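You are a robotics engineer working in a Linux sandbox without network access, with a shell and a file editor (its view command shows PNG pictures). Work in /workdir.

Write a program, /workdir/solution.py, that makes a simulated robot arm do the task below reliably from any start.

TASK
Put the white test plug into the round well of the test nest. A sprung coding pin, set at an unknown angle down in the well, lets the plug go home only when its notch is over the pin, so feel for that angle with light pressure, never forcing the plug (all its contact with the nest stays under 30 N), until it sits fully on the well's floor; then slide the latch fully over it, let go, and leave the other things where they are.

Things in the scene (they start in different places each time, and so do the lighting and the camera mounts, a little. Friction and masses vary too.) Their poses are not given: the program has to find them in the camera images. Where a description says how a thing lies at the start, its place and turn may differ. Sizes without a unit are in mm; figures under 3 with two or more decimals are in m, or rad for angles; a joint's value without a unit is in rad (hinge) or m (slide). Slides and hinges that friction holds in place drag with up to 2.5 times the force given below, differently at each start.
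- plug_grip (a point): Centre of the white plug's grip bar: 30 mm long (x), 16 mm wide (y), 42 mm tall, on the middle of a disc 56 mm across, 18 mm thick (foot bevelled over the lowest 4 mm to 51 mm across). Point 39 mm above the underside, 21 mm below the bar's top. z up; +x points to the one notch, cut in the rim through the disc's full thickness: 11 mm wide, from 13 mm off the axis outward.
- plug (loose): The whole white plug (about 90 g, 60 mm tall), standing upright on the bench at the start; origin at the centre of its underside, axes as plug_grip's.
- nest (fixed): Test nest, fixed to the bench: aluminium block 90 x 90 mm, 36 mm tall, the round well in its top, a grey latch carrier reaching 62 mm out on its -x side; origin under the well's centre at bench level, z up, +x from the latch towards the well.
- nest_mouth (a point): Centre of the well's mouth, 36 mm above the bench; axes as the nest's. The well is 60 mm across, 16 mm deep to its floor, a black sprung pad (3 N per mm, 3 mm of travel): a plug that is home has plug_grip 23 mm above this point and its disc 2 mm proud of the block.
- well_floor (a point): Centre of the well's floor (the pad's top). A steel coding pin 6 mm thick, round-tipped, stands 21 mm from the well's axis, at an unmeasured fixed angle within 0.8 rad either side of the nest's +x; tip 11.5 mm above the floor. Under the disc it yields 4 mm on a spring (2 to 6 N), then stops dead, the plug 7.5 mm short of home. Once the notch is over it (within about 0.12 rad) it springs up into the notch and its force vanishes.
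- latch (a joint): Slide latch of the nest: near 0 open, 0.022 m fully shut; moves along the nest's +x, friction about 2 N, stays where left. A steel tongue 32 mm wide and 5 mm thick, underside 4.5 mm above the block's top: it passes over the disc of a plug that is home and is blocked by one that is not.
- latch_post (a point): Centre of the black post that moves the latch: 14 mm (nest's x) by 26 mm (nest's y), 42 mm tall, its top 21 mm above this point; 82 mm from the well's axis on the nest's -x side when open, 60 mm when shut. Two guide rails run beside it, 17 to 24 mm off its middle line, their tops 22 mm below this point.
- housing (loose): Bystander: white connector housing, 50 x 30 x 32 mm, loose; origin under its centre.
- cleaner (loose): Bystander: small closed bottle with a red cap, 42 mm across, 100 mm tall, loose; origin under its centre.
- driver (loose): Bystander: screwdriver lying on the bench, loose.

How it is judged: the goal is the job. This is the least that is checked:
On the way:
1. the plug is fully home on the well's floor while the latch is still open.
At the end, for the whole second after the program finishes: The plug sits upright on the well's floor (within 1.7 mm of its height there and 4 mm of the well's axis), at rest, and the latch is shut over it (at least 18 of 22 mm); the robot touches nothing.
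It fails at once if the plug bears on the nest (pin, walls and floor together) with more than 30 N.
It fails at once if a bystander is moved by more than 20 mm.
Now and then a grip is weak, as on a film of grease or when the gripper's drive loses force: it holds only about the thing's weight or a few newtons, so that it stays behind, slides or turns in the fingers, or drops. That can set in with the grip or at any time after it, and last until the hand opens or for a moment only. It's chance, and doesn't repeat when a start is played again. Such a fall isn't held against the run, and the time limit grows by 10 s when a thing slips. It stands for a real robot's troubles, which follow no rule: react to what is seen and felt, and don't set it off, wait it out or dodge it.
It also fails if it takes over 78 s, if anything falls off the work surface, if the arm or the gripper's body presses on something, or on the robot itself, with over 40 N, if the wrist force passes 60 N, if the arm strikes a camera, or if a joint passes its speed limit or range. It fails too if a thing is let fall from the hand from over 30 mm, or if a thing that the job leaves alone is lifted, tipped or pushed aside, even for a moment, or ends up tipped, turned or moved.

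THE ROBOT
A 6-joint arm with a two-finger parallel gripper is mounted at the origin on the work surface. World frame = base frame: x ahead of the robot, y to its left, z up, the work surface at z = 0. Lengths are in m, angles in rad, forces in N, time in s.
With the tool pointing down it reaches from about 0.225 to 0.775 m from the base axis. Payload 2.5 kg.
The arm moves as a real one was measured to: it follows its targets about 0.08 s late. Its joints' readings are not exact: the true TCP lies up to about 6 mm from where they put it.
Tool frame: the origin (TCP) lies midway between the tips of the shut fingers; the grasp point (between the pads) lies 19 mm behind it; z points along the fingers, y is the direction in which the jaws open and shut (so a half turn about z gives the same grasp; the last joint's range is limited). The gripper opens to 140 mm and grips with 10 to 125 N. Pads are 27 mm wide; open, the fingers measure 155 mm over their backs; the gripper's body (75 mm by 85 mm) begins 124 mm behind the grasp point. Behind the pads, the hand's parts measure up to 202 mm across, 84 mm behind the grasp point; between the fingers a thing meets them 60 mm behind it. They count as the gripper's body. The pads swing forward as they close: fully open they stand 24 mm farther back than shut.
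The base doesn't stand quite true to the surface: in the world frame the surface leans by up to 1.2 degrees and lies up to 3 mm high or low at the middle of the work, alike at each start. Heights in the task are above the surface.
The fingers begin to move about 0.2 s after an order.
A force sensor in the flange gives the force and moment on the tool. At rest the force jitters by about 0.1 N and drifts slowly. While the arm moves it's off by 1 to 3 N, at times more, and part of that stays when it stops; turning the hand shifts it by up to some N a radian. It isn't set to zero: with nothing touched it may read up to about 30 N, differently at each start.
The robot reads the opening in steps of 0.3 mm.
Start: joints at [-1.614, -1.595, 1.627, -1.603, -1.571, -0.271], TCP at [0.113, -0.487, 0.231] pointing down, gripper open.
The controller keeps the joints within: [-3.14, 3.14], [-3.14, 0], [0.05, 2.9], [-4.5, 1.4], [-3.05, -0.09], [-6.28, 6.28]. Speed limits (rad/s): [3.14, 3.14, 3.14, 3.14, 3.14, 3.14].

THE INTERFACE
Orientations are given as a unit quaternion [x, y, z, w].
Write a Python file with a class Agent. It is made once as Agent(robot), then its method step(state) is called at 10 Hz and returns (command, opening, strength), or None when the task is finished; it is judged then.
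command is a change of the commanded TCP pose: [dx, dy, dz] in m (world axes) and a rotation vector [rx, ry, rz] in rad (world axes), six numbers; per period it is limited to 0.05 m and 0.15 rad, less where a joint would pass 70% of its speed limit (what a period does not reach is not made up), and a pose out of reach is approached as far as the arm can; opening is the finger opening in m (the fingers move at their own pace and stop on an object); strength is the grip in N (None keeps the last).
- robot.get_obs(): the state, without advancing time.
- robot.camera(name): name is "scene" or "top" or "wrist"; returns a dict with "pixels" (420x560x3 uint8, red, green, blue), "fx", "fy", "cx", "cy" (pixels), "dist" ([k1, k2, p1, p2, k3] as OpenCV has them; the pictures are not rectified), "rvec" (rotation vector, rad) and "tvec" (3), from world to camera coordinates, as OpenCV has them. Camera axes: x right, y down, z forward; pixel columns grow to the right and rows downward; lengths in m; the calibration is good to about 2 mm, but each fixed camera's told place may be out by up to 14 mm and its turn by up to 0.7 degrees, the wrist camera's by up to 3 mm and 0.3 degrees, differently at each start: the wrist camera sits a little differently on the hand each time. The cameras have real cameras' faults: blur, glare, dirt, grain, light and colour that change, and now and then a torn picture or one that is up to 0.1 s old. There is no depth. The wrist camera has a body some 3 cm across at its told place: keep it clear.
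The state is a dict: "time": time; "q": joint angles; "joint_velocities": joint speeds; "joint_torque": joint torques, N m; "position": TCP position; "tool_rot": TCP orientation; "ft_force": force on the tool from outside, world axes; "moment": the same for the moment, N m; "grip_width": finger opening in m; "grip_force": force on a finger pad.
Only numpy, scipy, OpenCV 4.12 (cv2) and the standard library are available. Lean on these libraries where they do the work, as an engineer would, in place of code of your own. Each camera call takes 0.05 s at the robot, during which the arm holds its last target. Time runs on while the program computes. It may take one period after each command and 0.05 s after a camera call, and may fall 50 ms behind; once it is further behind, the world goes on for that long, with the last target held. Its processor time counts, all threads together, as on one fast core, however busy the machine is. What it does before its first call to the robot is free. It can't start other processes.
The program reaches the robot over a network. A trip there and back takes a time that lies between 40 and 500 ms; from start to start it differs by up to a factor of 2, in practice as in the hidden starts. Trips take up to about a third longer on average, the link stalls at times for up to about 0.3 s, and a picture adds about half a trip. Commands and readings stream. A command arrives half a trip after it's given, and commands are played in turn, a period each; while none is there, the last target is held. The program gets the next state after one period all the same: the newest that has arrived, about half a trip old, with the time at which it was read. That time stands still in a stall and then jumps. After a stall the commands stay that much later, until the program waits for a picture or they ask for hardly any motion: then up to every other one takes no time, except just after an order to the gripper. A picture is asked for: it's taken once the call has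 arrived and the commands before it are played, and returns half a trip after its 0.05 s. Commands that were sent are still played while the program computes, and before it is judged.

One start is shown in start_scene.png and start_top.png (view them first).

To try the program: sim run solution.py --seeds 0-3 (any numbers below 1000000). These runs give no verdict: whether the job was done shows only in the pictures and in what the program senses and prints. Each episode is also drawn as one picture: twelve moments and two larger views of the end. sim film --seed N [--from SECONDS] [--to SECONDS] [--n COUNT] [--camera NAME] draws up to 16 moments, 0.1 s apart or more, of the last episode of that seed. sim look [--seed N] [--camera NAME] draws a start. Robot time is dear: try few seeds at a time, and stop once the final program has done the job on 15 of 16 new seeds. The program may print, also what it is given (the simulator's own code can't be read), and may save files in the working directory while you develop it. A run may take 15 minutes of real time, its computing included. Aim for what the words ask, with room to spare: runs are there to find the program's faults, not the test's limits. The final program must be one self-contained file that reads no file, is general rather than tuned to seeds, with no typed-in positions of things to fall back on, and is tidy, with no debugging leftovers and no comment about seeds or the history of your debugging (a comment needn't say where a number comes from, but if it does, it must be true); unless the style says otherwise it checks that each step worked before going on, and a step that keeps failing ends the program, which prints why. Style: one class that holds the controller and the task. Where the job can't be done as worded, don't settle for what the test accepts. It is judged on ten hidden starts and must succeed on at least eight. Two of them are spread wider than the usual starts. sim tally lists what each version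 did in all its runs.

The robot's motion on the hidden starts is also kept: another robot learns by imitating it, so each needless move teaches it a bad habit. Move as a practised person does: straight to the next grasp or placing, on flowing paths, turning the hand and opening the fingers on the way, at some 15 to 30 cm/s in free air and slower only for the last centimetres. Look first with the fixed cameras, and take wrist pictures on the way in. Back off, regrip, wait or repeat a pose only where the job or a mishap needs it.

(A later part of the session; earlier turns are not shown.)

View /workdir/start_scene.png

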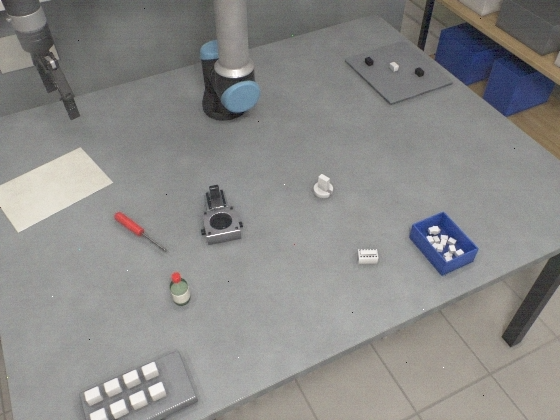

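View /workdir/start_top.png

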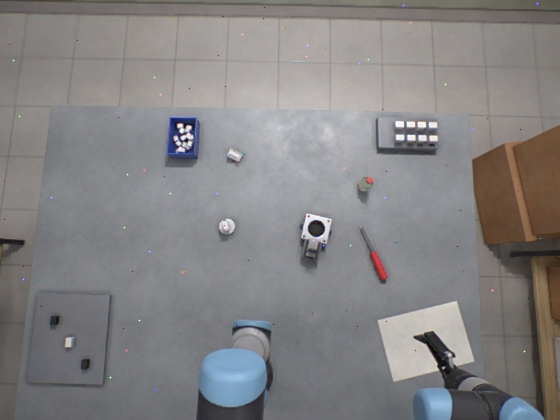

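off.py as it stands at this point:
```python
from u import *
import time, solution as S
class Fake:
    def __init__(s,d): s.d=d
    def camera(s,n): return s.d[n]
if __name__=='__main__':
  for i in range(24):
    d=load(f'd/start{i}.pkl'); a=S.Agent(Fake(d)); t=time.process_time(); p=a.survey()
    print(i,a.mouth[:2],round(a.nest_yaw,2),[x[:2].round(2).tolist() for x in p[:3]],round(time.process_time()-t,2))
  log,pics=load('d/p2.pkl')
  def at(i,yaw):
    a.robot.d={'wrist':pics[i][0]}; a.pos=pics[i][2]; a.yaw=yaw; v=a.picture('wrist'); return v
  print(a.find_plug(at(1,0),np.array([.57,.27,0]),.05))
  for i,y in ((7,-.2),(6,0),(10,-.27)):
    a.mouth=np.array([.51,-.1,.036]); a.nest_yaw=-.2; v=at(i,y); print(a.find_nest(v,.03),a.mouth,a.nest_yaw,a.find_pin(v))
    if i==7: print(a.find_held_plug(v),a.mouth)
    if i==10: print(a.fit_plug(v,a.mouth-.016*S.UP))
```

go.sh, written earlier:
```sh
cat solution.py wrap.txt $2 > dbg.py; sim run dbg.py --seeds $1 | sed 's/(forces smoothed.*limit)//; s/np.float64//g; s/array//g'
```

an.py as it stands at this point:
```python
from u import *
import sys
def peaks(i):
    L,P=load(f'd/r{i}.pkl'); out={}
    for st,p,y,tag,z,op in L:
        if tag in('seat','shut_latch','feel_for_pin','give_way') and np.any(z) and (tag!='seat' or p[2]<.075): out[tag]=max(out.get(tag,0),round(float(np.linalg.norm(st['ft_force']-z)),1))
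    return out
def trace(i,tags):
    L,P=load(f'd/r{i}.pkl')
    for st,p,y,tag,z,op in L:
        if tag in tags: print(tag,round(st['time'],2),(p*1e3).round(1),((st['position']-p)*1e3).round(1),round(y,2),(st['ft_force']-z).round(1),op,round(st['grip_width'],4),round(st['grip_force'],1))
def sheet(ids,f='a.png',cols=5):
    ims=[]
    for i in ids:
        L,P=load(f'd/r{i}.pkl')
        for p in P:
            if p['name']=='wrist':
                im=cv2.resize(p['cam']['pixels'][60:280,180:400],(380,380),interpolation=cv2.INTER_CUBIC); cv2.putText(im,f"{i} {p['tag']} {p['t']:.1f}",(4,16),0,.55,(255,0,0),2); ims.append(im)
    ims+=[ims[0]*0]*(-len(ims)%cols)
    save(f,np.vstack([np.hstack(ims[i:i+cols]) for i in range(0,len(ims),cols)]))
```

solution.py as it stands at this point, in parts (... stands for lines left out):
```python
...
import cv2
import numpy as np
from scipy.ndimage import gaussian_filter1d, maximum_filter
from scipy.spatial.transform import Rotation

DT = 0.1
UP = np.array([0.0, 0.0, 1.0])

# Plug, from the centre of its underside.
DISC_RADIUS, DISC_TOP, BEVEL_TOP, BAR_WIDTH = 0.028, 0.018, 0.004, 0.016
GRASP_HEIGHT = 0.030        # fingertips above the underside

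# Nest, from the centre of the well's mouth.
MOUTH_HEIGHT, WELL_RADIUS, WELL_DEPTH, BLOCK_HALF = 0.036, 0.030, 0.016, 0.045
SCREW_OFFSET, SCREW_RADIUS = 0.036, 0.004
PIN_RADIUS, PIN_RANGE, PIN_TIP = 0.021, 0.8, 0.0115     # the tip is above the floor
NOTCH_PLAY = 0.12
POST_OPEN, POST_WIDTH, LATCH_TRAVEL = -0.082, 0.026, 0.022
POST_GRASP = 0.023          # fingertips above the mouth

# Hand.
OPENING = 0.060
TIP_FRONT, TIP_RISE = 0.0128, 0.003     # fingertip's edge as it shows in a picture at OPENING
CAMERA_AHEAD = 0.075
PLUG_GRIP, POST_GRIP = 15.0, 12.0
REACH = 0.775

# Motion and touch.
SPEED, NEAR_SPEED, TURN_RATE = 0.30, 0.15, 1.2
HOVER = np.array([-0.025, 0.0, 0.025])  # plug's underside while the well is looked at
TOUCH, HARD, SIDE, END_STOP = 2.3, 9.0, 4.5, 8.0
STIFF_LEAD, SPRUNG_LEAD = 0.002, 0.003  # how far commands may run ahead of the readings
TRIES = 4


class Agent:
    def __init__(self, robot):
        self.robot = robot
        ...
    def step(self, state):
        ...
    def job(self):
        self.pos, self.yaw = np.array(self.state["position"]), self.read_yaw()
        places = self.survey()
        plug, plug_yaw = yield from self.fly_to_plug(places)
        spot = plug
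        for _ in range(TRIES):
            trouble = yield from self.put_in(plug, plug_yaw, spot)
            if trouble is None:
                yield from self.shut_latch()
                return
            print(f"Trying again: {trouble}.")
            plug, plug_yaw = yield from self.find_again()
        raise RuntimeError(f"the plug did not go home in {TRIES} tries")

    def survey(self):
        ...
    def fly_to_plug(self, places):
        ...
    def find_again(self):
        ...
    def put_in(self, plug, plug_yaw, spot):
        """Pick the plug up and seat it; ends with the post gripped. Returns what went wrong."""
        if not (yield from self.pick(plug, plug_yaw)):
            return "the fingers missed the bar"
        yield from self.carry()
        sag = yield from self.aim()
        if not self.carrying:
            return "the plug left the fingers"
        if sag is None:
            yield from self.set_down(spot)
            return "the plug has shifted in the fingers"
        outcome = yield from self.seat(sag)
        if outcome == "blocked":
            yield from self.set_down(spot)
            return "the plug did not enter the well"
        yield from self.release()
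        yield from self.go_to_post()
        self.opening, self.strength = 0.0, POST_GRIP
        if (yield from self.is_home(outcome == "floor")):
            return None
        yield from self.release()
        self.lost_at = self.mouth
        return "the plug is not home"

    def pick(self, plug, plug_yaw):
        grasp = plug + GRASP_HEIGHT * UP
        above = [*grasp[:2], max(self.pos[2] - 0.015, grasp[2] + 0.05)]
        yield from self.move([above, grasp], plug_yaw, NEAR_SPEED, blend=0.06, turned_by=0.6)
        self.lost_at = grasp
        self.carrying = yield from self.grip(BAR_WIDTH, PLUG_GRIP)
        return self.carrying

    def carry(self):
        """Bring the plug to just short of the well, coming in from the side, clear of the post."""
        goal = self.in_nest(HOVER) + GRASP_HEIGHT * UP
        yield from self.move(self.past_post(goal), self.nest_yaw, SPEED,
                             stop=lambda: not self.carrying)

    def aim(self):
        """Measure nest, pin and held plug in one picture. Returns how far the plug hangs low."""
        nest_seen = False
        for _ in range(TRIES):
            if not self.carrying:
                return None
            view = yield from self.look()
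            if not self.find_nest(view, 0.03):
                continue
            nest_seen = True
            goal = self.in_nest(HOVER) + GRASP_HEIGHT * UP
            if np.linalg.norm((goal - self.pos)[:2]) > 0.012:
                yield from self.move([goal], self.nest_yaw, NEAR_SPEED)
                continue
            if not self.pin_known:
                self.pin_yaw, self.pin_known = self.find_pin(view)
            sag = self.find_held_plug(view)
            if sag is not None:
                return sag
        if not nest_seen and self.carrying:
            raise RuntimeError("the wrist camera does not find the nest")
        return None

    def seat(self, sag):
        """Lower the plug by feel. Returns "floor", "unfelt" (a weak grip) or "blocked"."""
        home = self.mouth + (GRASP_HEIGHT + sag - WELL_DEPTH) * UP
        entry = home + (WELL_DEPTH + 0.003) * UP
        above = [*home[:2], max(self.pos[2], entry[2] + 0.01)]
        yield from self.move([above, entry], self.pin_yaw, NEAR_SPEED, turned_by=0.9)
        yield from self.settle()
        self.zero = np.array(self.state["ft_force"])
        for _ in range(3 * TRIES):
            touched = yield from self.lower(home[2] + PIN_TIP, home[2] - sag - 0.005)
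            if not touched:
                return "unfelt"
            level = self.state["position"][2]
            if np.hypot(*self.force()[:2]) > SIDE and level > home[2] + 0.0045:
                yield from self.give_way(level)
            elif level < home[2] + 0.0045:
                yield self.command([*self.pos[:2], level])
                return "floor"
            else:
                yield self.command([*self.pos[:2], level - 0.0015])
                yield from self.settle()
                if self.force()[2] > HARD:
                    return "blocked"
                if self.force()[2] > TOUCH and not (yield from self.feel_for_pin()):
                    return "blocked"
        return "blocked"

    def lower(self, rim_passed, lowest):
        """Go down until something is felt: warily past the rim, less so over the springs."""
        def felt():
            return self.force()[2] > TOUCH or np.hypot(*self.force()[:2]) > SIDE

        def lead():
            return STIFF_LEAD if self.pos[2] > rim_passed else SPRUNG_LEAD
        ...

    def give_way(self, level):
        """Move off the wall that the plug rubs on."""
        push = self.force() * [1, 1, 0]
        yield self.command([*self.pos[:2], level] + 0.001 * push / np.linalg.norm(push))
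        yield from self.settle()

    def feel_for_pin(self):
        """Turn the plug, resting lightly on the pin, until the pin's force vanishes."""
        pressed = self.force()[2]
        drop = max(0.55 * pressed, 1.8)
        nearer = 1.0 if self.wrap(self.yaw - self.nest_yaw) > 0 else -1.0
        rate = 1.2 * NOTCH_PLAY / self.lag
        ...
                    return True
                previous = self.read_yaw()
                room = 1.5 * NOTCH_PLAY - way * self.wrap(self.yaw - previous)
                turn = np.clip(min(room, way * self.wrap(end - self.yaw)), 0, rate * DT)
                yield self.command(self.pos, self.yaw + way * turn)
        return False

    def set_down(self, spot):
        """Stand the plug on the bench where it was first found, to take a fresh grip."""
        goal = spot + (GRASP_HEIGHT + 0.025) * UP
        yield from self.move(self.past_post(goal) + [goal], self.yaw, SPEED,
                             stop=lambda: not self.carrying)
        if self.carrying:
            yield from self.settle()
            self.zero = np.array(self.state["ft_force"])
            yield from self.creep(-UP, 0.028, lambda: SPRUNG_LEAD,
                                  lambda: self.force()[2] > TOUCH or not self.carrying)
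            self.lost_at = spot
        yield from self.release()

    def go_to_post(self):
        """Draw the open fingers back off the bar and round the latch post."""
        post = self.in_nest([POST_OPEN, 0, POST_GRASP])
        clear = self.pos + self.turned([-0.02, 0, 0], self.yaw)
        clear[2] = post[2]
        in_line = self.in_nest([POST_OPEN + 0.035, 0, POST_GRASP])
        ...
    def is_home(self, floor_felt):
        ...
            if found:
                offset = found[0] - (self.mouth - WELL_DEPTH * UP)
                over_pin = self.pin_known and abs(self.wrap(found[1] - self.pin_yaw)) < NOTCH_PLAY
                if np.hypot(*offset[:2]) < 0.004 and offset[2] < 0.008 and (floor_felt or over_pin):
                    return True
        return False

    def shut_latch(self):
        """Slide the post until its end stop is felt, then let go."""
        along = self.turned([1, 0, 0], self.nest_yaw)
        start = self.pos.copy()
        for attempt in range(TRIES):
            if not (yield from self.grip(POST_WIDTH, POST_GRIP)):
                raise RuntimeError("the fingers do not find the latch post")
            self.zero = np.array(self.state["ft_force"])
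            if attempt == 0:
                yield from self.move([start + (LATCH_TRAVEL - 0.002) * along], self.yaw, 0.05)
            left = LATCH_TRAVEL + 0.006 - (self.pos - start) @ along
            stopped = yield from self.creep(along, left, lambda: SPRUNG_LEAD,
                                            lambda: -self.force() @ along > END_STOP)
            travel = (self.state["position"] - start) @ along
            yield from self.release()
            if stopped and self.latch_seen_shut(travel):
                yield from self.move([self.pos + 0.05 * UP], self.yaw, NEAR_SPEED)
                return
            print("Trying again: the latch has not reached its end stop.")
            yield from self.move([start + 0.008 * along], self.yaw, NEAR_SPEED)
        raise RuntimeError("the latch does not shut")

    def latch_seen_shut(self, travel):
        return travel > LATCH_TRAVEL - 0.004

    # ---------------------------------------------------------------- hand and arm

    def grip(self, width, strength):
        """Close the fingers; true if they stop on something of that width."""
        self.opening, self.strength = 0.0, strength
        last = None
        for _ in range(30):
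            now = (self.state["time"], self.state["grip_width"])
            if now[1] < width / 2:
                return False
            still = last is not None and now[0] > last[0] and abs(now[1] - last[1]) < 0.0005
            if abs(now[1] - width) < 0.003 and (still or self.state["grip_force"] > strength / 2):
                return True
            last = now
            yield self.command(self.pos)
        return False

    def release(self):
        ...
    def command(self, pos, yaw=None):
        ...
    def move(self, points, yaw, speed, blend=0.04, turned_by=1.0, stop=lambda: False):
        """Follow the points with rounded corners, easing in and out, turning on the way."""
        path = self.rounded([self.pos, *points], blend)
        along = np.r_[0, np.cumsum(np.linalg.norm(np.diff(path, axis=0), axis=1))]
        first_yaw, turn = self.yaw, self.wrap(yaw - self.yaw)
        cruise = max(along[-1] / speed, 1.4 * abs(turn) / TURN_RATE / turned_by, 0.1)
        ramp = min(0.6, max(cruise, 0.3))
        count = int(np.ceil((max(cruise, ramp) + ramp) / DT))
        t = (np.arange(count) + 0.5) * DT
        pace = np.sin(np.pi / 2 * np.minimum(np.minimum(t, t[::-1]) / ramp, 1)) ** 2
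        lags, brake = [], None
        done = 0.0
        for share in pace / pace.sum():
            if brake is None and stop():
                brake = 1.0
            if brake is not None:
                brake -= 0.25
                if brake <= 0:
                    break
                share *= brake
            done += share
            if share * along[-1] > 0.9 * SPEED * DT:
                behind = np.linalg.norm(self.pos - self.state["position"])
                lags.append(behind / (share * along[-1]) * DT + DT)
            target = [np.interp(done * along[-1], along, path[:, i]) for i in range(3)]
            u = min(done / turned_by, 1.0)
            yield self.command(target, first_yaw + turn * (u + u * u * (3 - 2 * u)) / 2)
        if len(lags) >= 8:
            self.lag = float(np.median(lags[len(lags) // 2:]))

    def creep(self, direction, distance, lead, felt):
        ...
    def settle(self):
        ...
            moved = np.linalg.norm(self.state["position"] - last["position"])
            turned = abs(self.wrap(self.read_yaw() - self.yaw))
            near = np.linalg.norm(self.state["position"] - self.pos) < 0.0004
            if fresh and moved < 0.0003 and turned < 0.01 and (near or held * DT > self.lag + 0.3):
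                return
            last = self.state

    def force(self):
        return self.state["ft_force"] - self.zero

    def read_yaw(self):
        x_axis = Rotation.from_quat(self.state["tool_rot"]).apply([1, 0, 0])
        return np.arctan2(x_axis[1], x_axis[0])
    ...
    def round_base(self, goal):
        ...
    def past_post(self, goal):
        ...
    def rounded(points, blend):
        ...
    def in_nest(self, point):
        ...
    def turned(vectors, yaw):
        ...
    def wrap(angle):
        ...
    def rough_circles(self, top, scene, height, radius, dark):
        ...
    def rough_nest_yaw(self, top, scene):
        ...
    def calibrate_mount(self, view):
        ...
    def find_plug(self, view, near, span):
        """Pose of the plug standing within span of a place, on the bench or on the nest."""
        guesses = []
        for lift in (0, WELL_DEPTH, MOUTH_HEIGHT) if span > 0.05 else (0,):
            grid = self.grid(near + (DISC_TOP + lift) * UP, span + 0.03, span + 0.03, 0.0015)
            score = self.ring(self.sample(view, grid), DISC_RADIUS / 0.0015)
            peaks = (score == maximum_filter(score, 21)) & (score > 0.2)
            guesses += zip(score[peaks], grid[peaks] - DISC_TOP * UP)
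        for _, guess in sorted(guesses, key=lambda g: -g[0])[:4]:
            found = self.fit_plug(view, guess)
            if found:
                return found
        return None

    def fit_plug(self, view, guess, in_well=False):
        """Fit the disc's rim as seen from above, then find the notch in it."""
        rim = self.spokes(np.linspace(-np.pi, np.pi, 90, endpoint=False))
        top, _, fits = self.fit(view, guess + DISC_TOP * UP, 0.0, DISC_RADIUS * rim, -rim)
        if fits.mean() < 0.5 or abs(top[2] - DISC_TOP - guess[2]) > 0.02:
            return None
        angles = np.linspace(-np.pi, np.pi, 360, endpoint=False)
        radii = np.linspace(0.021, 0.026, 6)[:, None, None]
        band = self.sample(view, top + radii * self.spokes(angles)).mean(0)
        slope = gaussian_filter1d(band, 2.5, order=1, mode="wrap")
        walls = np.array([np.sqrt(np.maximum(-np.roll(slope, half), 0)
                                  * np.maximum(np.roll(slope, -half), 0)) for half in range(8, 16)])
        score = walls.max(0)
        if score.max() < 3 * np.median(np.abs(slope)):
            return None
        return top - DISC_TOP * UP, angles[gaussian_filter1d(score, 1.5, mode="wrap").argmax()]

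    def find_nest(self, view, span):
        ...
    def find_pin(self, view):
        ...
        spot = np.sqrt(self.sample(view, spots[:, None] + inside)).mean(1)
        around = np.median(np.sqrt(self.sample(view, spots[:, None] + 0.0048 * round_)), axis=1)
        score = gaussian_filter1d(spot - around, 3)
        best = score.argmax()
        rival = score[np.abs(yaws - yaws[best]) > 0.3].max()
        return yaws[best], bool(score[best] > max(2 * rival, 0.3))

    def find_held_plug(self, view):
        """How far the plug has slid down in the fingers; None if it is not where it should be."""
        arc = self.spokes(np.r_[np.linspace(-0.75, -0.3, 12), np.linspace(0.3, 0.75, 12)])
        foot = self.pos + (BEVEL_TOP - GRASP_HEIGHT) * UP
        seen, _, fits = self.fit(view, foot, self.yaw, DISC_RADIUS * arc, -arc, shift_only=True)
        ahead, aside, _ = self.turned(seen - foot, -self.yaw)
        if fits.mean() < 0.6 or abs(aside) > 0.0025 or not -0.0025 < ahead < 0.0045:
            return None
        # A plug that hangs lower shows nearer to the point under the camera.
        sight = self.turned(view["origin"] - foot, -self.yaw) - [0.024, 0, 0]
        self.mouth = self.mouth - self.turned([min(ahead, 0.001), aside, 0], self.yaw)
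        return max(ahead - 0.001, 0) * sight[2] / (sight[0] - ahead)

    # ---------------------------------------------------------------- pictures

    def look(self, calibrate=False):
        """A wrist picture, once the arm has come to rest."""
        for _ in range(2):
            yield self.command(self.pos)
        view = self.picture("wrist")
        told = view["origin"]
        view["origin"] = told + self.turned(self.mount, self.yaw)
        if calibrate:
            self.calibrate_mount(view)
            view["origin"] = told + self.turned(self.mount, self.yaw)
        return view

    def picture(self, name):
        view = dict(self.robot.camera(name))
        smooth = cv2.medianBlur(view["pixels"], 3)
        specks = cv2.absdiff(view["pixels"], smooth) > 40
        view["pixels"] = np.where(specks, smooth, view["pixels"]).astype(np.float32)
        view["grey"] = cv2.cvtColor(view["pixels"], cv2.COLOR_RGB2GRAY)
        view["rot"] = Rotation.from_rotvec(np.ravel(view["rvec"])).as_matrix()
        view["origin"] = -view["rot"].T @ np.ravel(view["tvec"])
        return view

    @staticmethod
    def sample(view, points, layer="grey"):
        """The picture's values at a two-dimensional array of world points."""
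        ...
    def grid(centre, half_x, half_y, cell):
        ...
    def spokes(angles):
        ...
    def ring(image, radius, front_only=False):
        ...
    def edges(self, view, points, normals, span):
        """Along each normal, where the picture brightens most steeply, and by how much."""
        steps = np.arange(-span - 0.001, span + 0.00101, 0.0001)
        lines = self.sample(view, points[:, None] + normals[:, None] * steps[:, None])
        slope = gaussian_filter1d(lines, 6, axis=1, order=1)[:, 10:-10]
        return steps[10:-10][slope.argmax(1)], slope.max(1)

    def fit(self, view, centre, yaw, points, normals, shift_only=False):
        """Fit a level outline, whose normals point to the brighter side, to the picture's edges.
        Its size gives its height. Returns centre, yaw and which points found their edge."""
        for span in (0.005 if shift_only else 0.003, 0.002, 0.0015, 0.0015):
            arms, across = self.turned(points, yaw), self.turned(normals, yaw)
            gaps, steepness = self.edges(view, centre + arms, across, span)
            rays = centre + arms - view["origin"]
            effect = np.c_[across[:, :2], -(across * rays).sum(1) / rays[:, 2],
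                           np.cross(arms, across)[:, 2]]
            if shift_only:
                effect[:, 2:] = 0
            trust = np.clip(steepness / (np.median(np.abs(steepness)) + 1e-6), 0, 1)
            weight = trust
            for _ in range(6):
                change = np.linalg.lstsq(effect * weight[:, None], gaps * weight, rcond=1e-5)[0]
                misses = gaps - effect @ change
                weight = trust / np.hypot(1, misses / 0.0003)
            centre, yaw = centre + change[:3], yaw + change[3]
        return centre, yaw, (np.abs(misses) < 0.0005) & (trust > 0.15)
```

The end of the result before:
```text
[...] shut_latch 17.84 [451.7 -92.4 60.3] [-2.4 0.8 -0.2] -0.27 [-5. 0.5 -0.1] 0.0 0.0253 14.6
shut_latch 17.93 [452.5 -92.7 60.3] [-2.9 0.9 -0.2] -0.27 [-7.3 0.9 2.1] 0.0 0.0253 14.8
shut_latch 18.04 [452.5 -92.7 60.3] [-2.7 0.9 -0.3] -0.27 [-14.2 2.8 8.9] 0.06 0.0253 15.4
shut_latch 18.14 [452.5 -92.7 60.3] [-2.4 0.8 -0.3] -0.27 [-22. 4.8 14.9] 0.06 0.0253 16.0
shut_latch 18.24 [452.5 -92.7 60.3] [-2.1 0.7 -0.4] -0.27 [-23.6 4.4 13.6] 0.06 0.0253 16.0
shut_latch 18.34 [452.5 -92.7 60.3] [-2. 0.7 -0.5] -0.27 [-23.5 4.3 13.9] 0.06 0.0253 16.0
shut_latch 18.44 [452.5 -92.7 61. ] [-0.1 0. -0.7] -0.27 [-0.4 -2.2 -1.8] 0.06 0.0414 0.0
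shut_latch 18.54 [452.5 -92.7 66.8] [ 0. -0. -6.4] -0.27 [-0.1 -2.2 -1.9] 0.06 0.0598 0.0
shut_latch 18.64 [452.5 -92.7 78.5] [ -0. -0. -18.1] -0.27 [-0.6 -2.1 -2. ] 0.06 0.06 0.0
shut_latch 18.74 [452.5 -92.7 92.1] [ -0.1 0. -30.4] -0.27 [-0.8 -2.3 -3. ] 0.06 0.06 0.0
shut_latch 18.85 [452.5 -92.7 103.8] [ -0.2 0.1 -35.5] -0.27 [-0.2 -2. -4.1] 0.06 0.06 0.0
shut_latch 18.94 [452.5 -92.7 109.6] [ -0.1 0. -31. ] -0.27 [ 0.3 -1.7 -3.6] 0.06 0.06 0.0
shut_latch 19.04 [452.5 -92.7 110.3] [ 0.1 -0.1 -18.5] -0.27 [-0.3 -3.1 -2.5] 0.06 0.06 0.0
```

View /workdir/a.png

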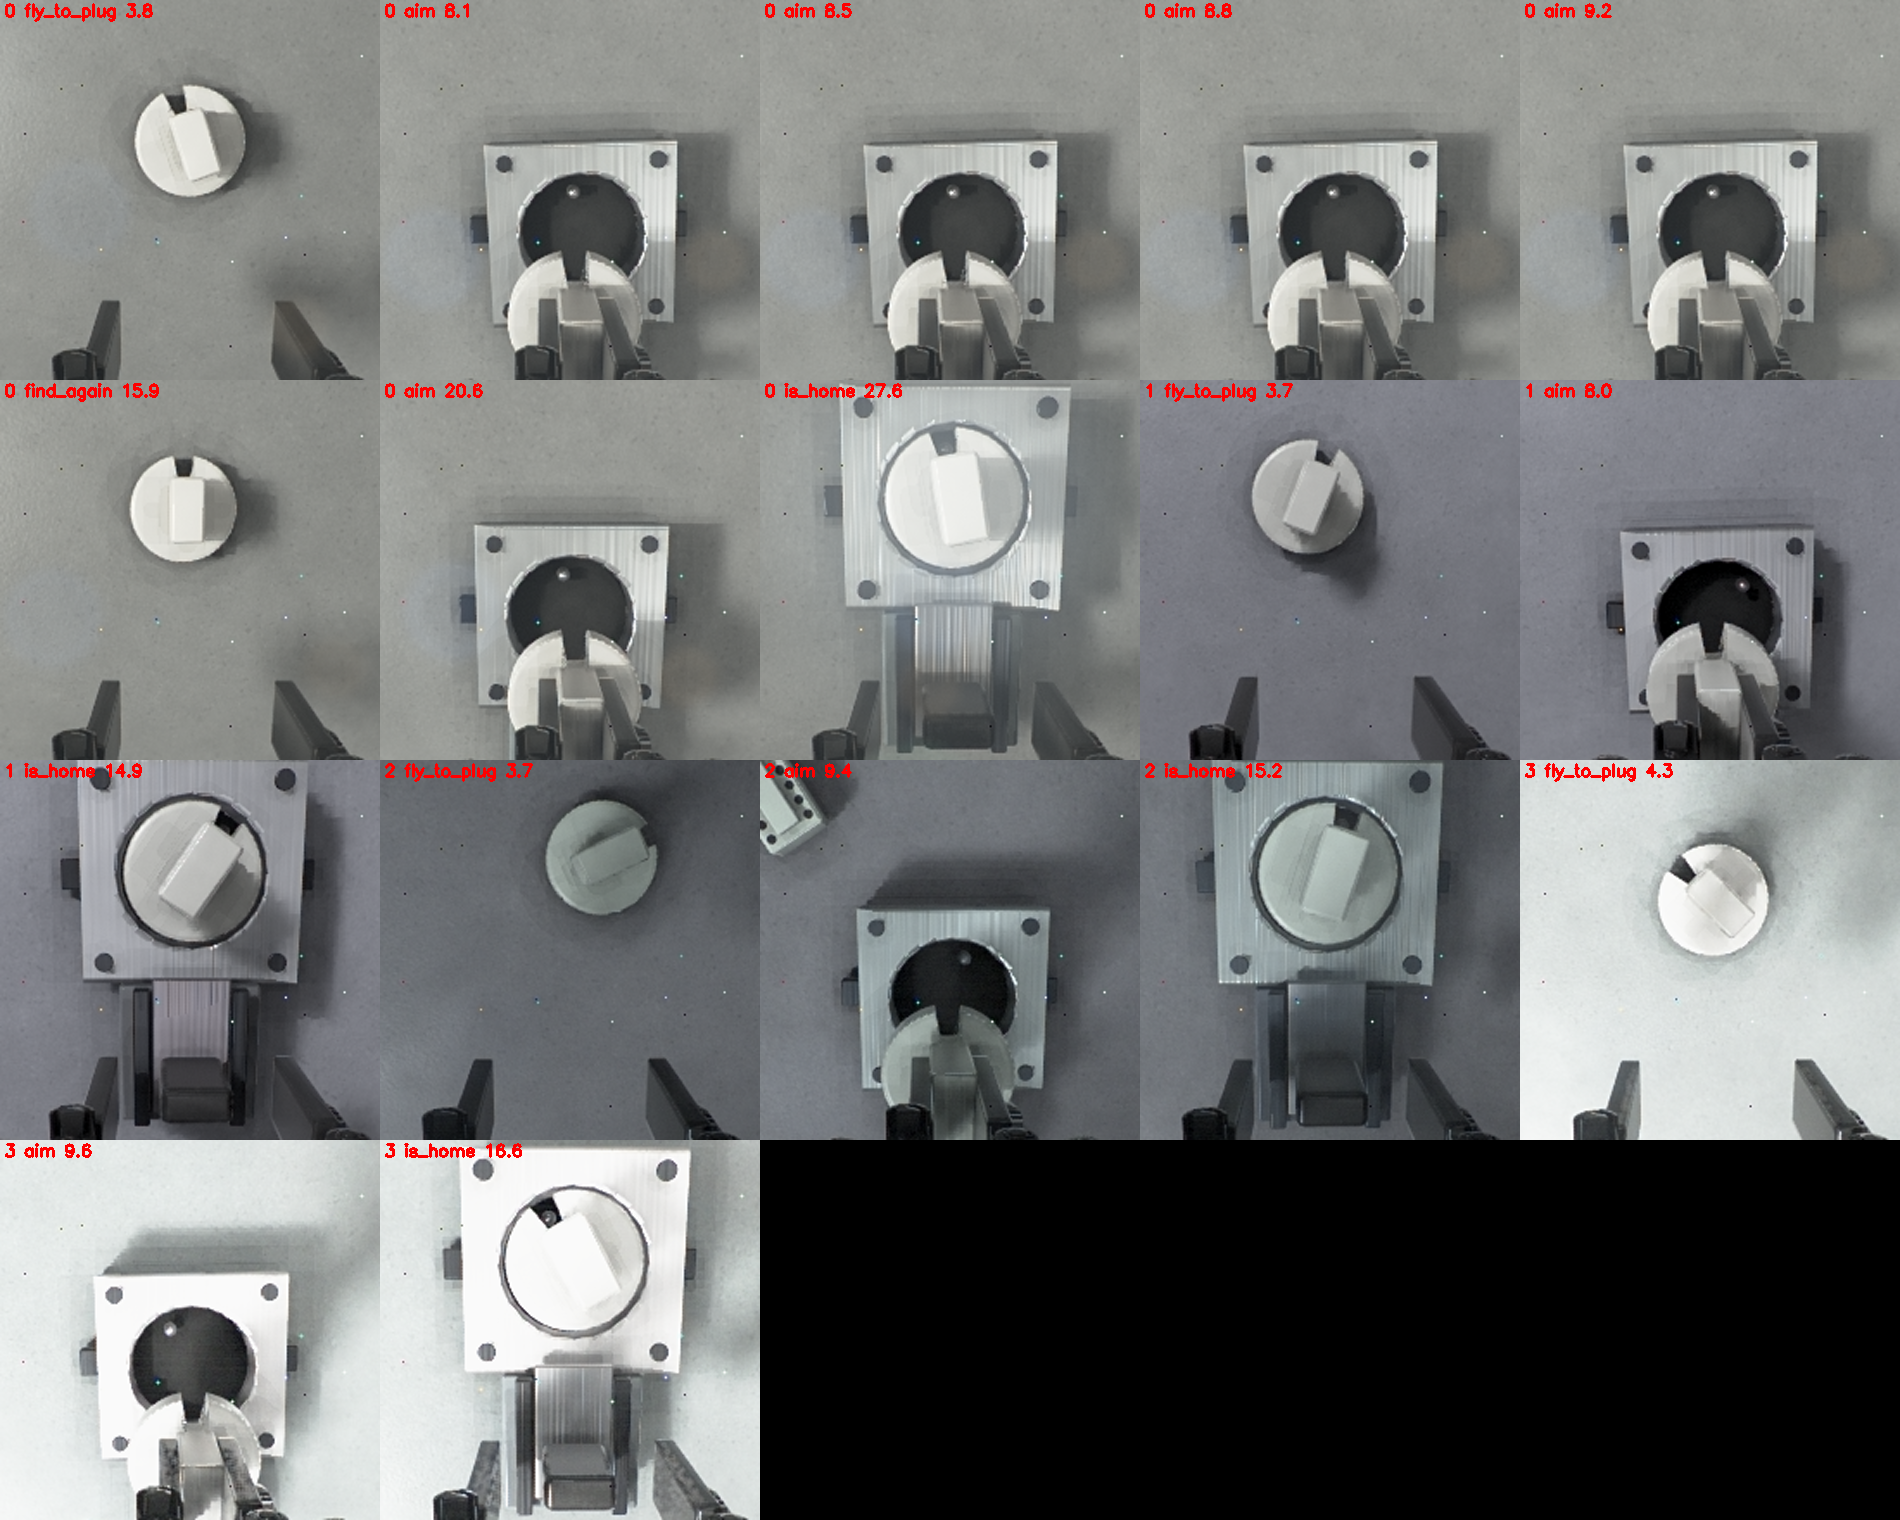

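```bash
cd /workdir; cat > ed.py <<'E'
import re
def sub(s,a,b):
    assert s.count(a)==1,(s.count(a),a); return s.replace(a,b)
def meth(s,name,new):
    m=re.search(r'    def '+name+r'\(.*?(?=\n    (def |@static|# ---)|\Z)',s,re.S); assert m,name
    return s[:m.start()]+(new.strip('\n')+'\n' if new else '')+s[m.end()+(0 if new else 1):]
E
python3 - <<'E'
from ed import *
s=open('solution.py').read()
s=sub(s,"GRASP_HEIGHT = 0.030 ","SEEN_RADIUS = 0.0277        # the disc's top edge as it shows in a picture\nGRASP_HEIGHT = 0.030 ")
s=sub(s,"POST_GRASP = 0.023 ","POST_HALF, POST_TOP, TONGUE_FRONT, TONGUE_TOP = 0.007, 0.0515, -0.041, 0.0095\nPOST_GRASP = 0.023 ")
s=sub(s,"OPENING = 0.060\n","OPENING, PICK_OPENING = 0.060, 0.044\n")
s=sub(s,"0.30, 0.15, 1.2","0.30, 0.18, 1.35")
s=sub(s,"[-0.025, 0.0, 0.025]","[-0.013, 0.0, 0.022]")
s=sub(s,"TOUCH, HARD, SIDE, END_STOP = 2.3, 9.0, 4.5, 8.0\nSTIFF_LEAD, SPRUNG_LEAD = 0.002, 0.003  # how far commands may run ahead of the readings",
"TOUCH, SIDE, END_STOP = 2.3, 4.5, 3.5\nPIN_STIFFEST, PAD_STIFFEST = 1700.0, 4500.0     # N/m, as felt through arm and fingers\nSTIFF_LEAD, SPRUNG_LEAD = 0.0018, 0.003         # how far commands may run ahead of the readings")
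s=sub(s,"1.4 * abs(turn)","1.25 * abs(turn)")
s=sub(s,"ramp = min(0.6, max(cruise, 0.3))","ramp = np.clip(cruise / 2, 0.35, 0.6)")
s=sub(s,'''        if outcome == "blocked":''','''        if not self.carrying:
            return "the plug left the fingers"
        if outcome == "blocked":''')
s=sub(s,"        yield from self.move([above, grasp]","        self.opening = PICK_OPENING\n        yield from self.move([above, grasp]")
s=meth(s,'aim','''
    def aim(self):
        """Measure nest, pin and held plug in one picture. Returns how far the plug hangs low,
        or None if it is not held straight."""
        doubts = 0
        for _ in range(TRIES + 2):
            if not self.carrying:
                return None
            view = yield from self.look()
            if not self.find_nest(view, 0.03):
                continue
            goal = self.in_nest(HOVER) + GRASP_HEIGHT * UP
            if np.linalg.norm((goal - self.pos)[:2]) > 0.012:
                yield from self.move([goal], self.nest_yaw, NEAR_SPEED)
                continue
            if not self.pin_known:
                self.pin_yaw, self.pin_known = self.find_pin(view)
            sag = self.find_held_plug(view)
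            doubts += 1
            if sag is not None or doubts == 2:
                return sag
        raise RuntimeError("the wrist camera does not find the nest")
''')
s=meth(s,'seat','''
    def seat(self, sag):
        """Lower the plug by feel. Returns "floor", "unfelt" (a weak grip) or "blocked"."""
        home = self.mouth + (GRASP_HEIGHT + sag - WELL_DEPTH) * UP
        entry = home + (WELL_DEPTH + 0.003) * UP
        above = [*home[:2], max(self.pos[2], entry[2] + 0.01)]
        yield from self.move([above, entry], self.pin_yaw, NEAR_SPEED, turned_by=0.95,
                             stop=lambda: not self.carrying)
        yield from self.tare()
        for _ in range(3 * TRIES):
            touched = yield from self.lower(home[2] + PIN_TIP, home[2] - 0.006)
            if not touched or not self.carrying:
                return "unfelt"
            level = self.state["position"][2]
            if np.hypot(*self.force()[:2]) > SIDE:
                yield from self.give_way(level)
                continue
            if level < home[2] + 0.004:
                yield self.command([*self.pos[:2], level])
                return "floor"
            stiffness = yield from self.press(level)
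            if stiffness > PAD_STIFFEST:
                return "blocked"
            if stiffness > PIN_STIFFEST and self.force()[2] > 2.5 * TOUCH:
                return "floor"
            if self.force()[2] > TOUCH and not (yield from self.feel_for_pin()):
                return "blocked"
        return "blocked"
''')
s=sub(s,"            return self.force()[2] > TOUCH or np.hypot(*self.force()[:2]) > SIDE\n","            force = self.force()\n            return force[2] > TOUCH or np.hypot(*force[:2]) > SIDE or not self.carrying\n")
s=meth(s,'feel_for_pin','''
    def press(self, level):
        """Lean lightly on what was touched. Its stiffness tells pin, pad and metal apart."""
        depth = 0.0015
        yield self.command([*self.pos[:2], level])
        yield from self.settle()
        before = self.force()[2]
        yield self.command([*self.pos[:2], level - depth])
        yield from self.settle()
        return (self.force()[2] - before) / depth

    def feel_for_pin(self):
        """Turn the plug, resting lightly on the pin, until the pin's force vanishes."""
        drop = max(0.55 * self.force()[2], 1.8)
        nearer = 1.0 if self.wrap(self.yaw - self.nest_yaw) > 0 else -1.0
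        recent, previous = [self.force()] * 8, self.yaw
        for way in (nearer, -nearer):
            end = self.nest_yaw + way * (PIN_RANGE + NOTCH_PLAY / 2)
            while self.carrying and way * self.wrap(end - self.read_yaw()) > 0.02:
                recent = recent[1:] + [self.force()]
                change = recent[-2:] - np.median(recent[:-2], axis=0)
                sprung = change[:, 2].max() < -drop
                caught = np.hypot(*change[-1, :2]) > 2 * SIDE   # the notch's wall is on the pin
                if sprung or caught:
                    self.pin_yaw = previous + way * NOTCH_PLAY * (1 if sprung else -1)
                    self.pin_known = sprung
                    yield from self.move([self.pos], self.pin_yaw, NEAR_SPEED)
                    reading = self.zero[2]
                    yield from self.tare()
                    if not sprung:
                        self.zero[2] = reading
                    return True
                previous = self.read_yaw()
                room = min(1.3 * NOTCH_PLAY - way * self.wrap(self.yaw - previous),
                           way * self.wrap(end - self.yaw))
                turn = np.clip(room, 0, 1.2 * NOTCH_PLAY / self.lag * DT)
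                yield self.command(self.pos, self.yaw + way * turn)
        return False
''')
s=meth(s,'set_down','''
    def set_down(self, spot):
        """Stand the plug on the bench where it was first found, to take a fresh grip."""
        room = 0.035
        goal = spot + (GRASP_HEIGHT + room) * UP
        yield from self.move(self.past_post(goal) + [goal], self.yaw, SPEED,
                             stop=lambda: not self.carrying)
        if self.carrying:
            yield from self.tare()
            yield from self.creep(-UP, room + 0.003, lambda: SPRUNG_LEAD,
                                  lambda: self.force()[2] > TOUCH or not self.carrying)
            self.lost_at = spot
        yield from self.release()
''')
s=meth(s,'shut_latch','''
    def shut_latch(self):
        """Slide the post until its end stop is felt, then let go."""
        along = self.turned([1, 0, 0], self.nest_yaw)
        shut = 0.0
        for _ in range(TRIES):
            start = self.pos.copy()
            stopped = (yield from self.grip(POST_WIDTH, POST_GRIP)) and (
                yield from self.slide(along, LATCH_TRAVEL - shut))
            shut += (self.state["position"] - start) @ along
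            yield from self.release()
            yield from self.move([self.pos + 0.045 * UP], self.yaw, NEAR_SPEED)
            if stopped and shut > LATCH_TRAVEL - 0.001:
                return
            view = yield from self.look()
            self.find_nest(view, 0.01)
            shut = self.find_latch(view)
            if shut > LATCH_TRAVEL - 0.001:
                return
            if stopped and shut < LATCH_TRAVEL - 0.006:
                raise RuntimeError("something blocks the latch")
            print("Trying again: the latch has not reached its end stop.")
            post = self.in_nest([POST_OPEN + shut, 0, POST_GRASP])
            yield from self.move([[*post[:2], self.pos[2]], post], self.nest_yaw, NEAR_SPEED)
        raise RuntimeError("the latch does not shut")

    def slide(self, along, distance):
        """Push the gripped post along; true once the force rises above the slide's drag."""
        self.zero = np.array(self.state["ft_force"])
        drags = [2.0]
        free = max(distance - 0.001, 0.0)
        for command in self.move([self.pos + free * along], self.yaw, 0.04):
            yield command
            drags.append(max(-self.force() @ along, 2.0))
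        limit = max(np.median(drags[-3:]), 4.0) + END_STOP
        return (yield from self.creep(along, 0.007, lambda: STIFF_LEAD,
                                      lambda: -self.force() @ along > limit))
''')
s=meth(s,'latch_seen_shut','')
s=sub(s,"    def force(self):",'''    def tare(self):
        yield from self.settle()
        self.zero = np.array(self.state["ft_force"])

    def force(self):''')
s=sub(s,"0.0, DISC_RADIUS * rim, -rim)","0.0, SEEN_RADIUS * rim, -rim)")
s=sub(s,"for lift in (0, WELL_DEPTH, MOUTH_HEIGHT)","for lift in (0, MOUTH_HEIGHT - WELL_DEPTH, MOUTH_HEIGHT)")
s=meth(s,'find_held_plug','''
    def find_held_plug(self, view):
        """Fit the held disc's outline against the dark well and shift the aim by its offset.
        Returns how far the plug has slid down, or None if it is not where it can be used."""
        foot = self.pos + (BEVEL_TOP - GRASP_HEIGHT) * UP
        arc = self.spokes(np.r_[np.linspace(-1.3, -0.28, 30), np.linspace(0.28, 1.3, 30)])
        rays = foot + self.turned(DISC_RADIUS * arc, self.yaw) - view["origin"]
        behind = view["origin"] + rays * (self.mouth[2] - view["origin"][2]) / rays[:, 2:]
        arc = arc[np.linalg.norm(behind - self.mouth, axis=1) < WELL_RADIUS - 0.003]
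        if len(arc) < 12:
            return None
        seen, _, fits = self.fit(view, foot, self.yaw, DISC_RADIUS * arc, -arc, span=0.005)
        sag = foot[2] - seen[2]
        if abs(sag) < 0.007:    # no more than the fit's own error along the line of sight
            ray = seen - view["origin"]
            seen, sag = seen + ray * sag / ray[2], 0.0
        ahead, aside, _ = self.turned(seen - foot, -self.yaw)
        self.dbg = (ahead, aside, foot[2] - _, fits.mean(), len(arc))
        if fits.mean() < 0.6 or abs(aside) > 0.0025 or abs(ahead) > 0.004 or not 0 <= sag < 0.02:
            return None
        self.mouth = self.mouth - self.turned([0, aside, 0], self.yaw) - self.turned(
            [ahead, 0, 0], self.pin_yaw)
        return sag

    def find_latch(self, view):
        """How far the latch is shut, from the cross edges of its tongue and post."""
        shifts = np.arange(-0.004, LATCH_TRAVEL + 0.005, 0.00025)
        score = np.zeros(len(shifts))
        for x, z in ((TONGUE_FRONT, TONGUE_TOP), (POST_OPEN + POST_HALF, TONGUE_TOP),
                     (POST_OPEN + POST_HALF, POST_TOP), (POST_OPEN - POST_HALF, POST_TOP)):
            line = self.grid([x, 0, z], 0, 0.010, 0.001) + shifts[:, None, None] * [1, 0, 0]
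            slope = gaussian_filter1d(self.sample(view, self.in_nest(line)), 3, axis=0, order=1)
            score += np.sqrt(np.median(np.abs(slope), axis=1))
        return shifts[score.argmax()]
'''.replace("        self.dbg = (ahead, aside, foot[2] - _, fits.mean(), len(arc))\n",""))
s=sub(s,"normals, shift_only=False)","normals, span=0.003)")
s=sub(s,"for span in (0.005 if shift_only else 0.003, 0.002, 0.0015, 0.0015):","for reach in (span, 0.002, 0.0015, 0.0015):")
s=sub(s,"centre + arms, across, span)","centre + arms, across, reach)")
s=sub(s,"            if shift_only:\n                effect[:, 2:] = 0\n","")
open('solution.py','w').write(s)
w=open('wrap.txt').read()
w=sub(w,"            if name=='find_held_plug'","            if name=='fit' and k: print('   heldfit',s.turned(r[0]-a[1],-s.yaw)*1e3,len(r[2]),r[2].mean().round(2))\n            if name=='find_latch': print('   latch',r)\n            if name=='find_held_plug'")
w=sub(w,"find_nest fit_plug'","find_nest fit_plug fit find_latch press slide'")
open('wrap.txt','w').write(w)
E
cat > off2.py <<'E'
from off import *
def agent(p):
    a=S.Agent(Fake({'wrist':p['cam']})); a.pos=p['pos']; a.yaw=p['yaw']; a.mouth=p['mouth'].copy(); a.nest_yaw=p['nest_yaw']; a.mount=p['mount'].copy()
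    v=a.picture('wrist'); v['origin']=v['origin']+a.turned(a.mount,a.yaw); return a,v
E
python3 -c "
from off2 import *
for i in range(4):
  for p in load(f'd/r{i}.pkl')[1]:
    if p['tag']=='is_home': a,v=agent(p); a.find_nest(v,.01); print(a.find_latch(v))
log,pics=load('d/p2.pkl')
for i in (10,11,12):
    a,v=agent(dict(cam=pics[i][0],pos=pics[i][2],yaw=-.27,mouth=np.array([.506,-.108,.037]),nest_yaw=-.27,mount=np.zeros(3))); print(a.find_nest(v,.01),a.find_latch(v))
"; sh go.sh 4-7
```

```text
0.004250000000000007
0.014250000000000016
0.0035000000000000066
0.004250000000000007
True 0.004750000000000008
True 0.023750000000000025
True 0.023750000000000025
seed 4: ran (18.13 s, 0.07 s of it while the program computed)
  peaks : {'wrist_N': 23.76, 'joint_speed': 0.38}
  printed:
    0.0-4.0 fly_to_plug (([0.5584, 0.2676, 0.0035]), (0.13962634015954656)) mount [0. 0. 0.]
    log 7
       nest True [  1.843  -10.2997  -3.6021]
       heldfit [-0.6189 -0.6741 -2.8995] 38 1.0
       held 0.0 [ 0.3192 -0.4537  0.    ]
    8.0-8.2 aim 0.0 mouth [ 0.551  -0.1202  0.0341] yaw -0.23 pin 0.17 True
    8.2-12.3 seat floor level -2.1 lag 0.29
       nest True [0.071  0.7168 0.4567]
       home (([-0.5151, -0.2356, -1.9727]), (0.01))
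    13.7-13.9 is_home True 
    14.2-15.6 slide True 
    13.9-16.7 shut_latch None 
    Done: the plug is home and the latch is shut.
seed 5: ran (18.33 s, 0.07 s of it while the program computed)
  peaks : {'wrist_N': 23.4, 'joint_speed': 0.44}
  printed:
    0.0-3.9 fly_to_plug (([0.5971, 0.2284, 0.0024]), (0.41887902047863923)) mount [-3.    1.45  0.  ]
    log 4
       nest True [ 5.0364 -9.1901 -4.8603]
       heldfit [-0.718   0.2594  1.8363] 37 1.0
       held 0.0 [-1.022   0.9686  0.    ]
    8.1-8.3 aim 0.0 mouth [ 0.657  -0.2019  0.0323] yaw -0.11 pin -0.7 True
    8.3-12.2 seat floor level -2.2 lag 0.25
       nest True [-1.0828  2.0238  0.8825]
       home (([ 0.2364, -0.5971, -1.9525]), (-0.01))
    14.1-14.3 is_home True 
    14.6-15.8 slide True 
    14.3-16.9 shut_latch None 
    Done: the plug is home and the latch is shut.
seed 6: ran (23.8 s, 0.07 s of it while the program computed)
  peaks : {'wrist_N': 18.23, 'joint_speed': 0.41}
  printed:
    0.0-3.7 fly_to_plug (([0.5253, 0.1986, 0.0074]), (-0.5061454830783556)) mount [0. 0. 0.]
    log 5
    6.5-6.5 aim None mouth [ 0.5703 -0.0534  0.0397] yaw -0.08 pin None False
    Trying again: the plug left the fingers.
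    6.5-7.6 find_again (([0.5246, 0.1964, 0.0063]), (-0.48869219055841207)) 
       nest True [-1.583  -5.1026 -1.1506]
       heldfit [ 0.9028 -1.1681  5.038 ] 44 1.0
       held 0.0 [-0.4877 -2.0419  0.    ]
    10.9-11.1 aim 0.0 mouth [ 0.5694 -0.0565  0.0386] yaw -0.06 pin 0.85 True
    11.1-16.8 seat floor level -1.1 lag 0.44
       nest True [-0.7799 -0.8682  0.7713]
       home (([ 0.8597,  0.3558, -1.9296]), (0.01))
    19.1-19.3 is_home True 
    19.6-20.9 slide True 
       nest True [ 0.2818 -0.3073 -0.0137]
       latch 0.025500000000000026
    19.3-22.2 shut_latch None 
    Done: the plug is home and the latch is shut.
seed 7: ran (19.33 s, 0.07 s of it while the program computed)
  peaks : {'wrist_N': 20.8, 'joint_speed': 0.41}
  printed:
    0.0-4.4 fly_to_plug (([0.4374, 0.3498, 0.0073]), (0.20943951023931984)) mount [0.25 0.1  0.  ]
    log 6
       nest True [-1.3662 -6.427  -3.5637]
       heldfit [-0.8445  0.2948 -0.6669] 42 1.0
       held 0.0 [-0.601   0.4963  0.    ]
    8.3-8.5 aim 0.0 mouth [ 0.5986 -0.0682  0.0361] yaw -0.14 pin -0.3 True
    8.5-13.2 seat floor level -2.1 lag 0.30
       nest True [-0.5711  1.9938  1.4689]
       home (([ 0.5621, -0.0397, -2.4533]), (-0.01))
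    14.7-14.9 is_home True 
    15.4-16.4 slide True 
       nest True [ 0.1474 -0.4111 -0.3041]
       latch 0.023500000000000024
    14.9-17.8 shut_latch None 
    Done: the plug is home and the latch is shut.
seed 4 drawn, picture: /workdir/pics/film_34_4.png
seed 5 drawn, picture: /workdir/pics/film_34_5.png
seed 6 drawn, picture: /workdir/pics/film_34_6.png
seed 7 drawn, picture: /workdir/pics/film_34_7.png
4 run
```

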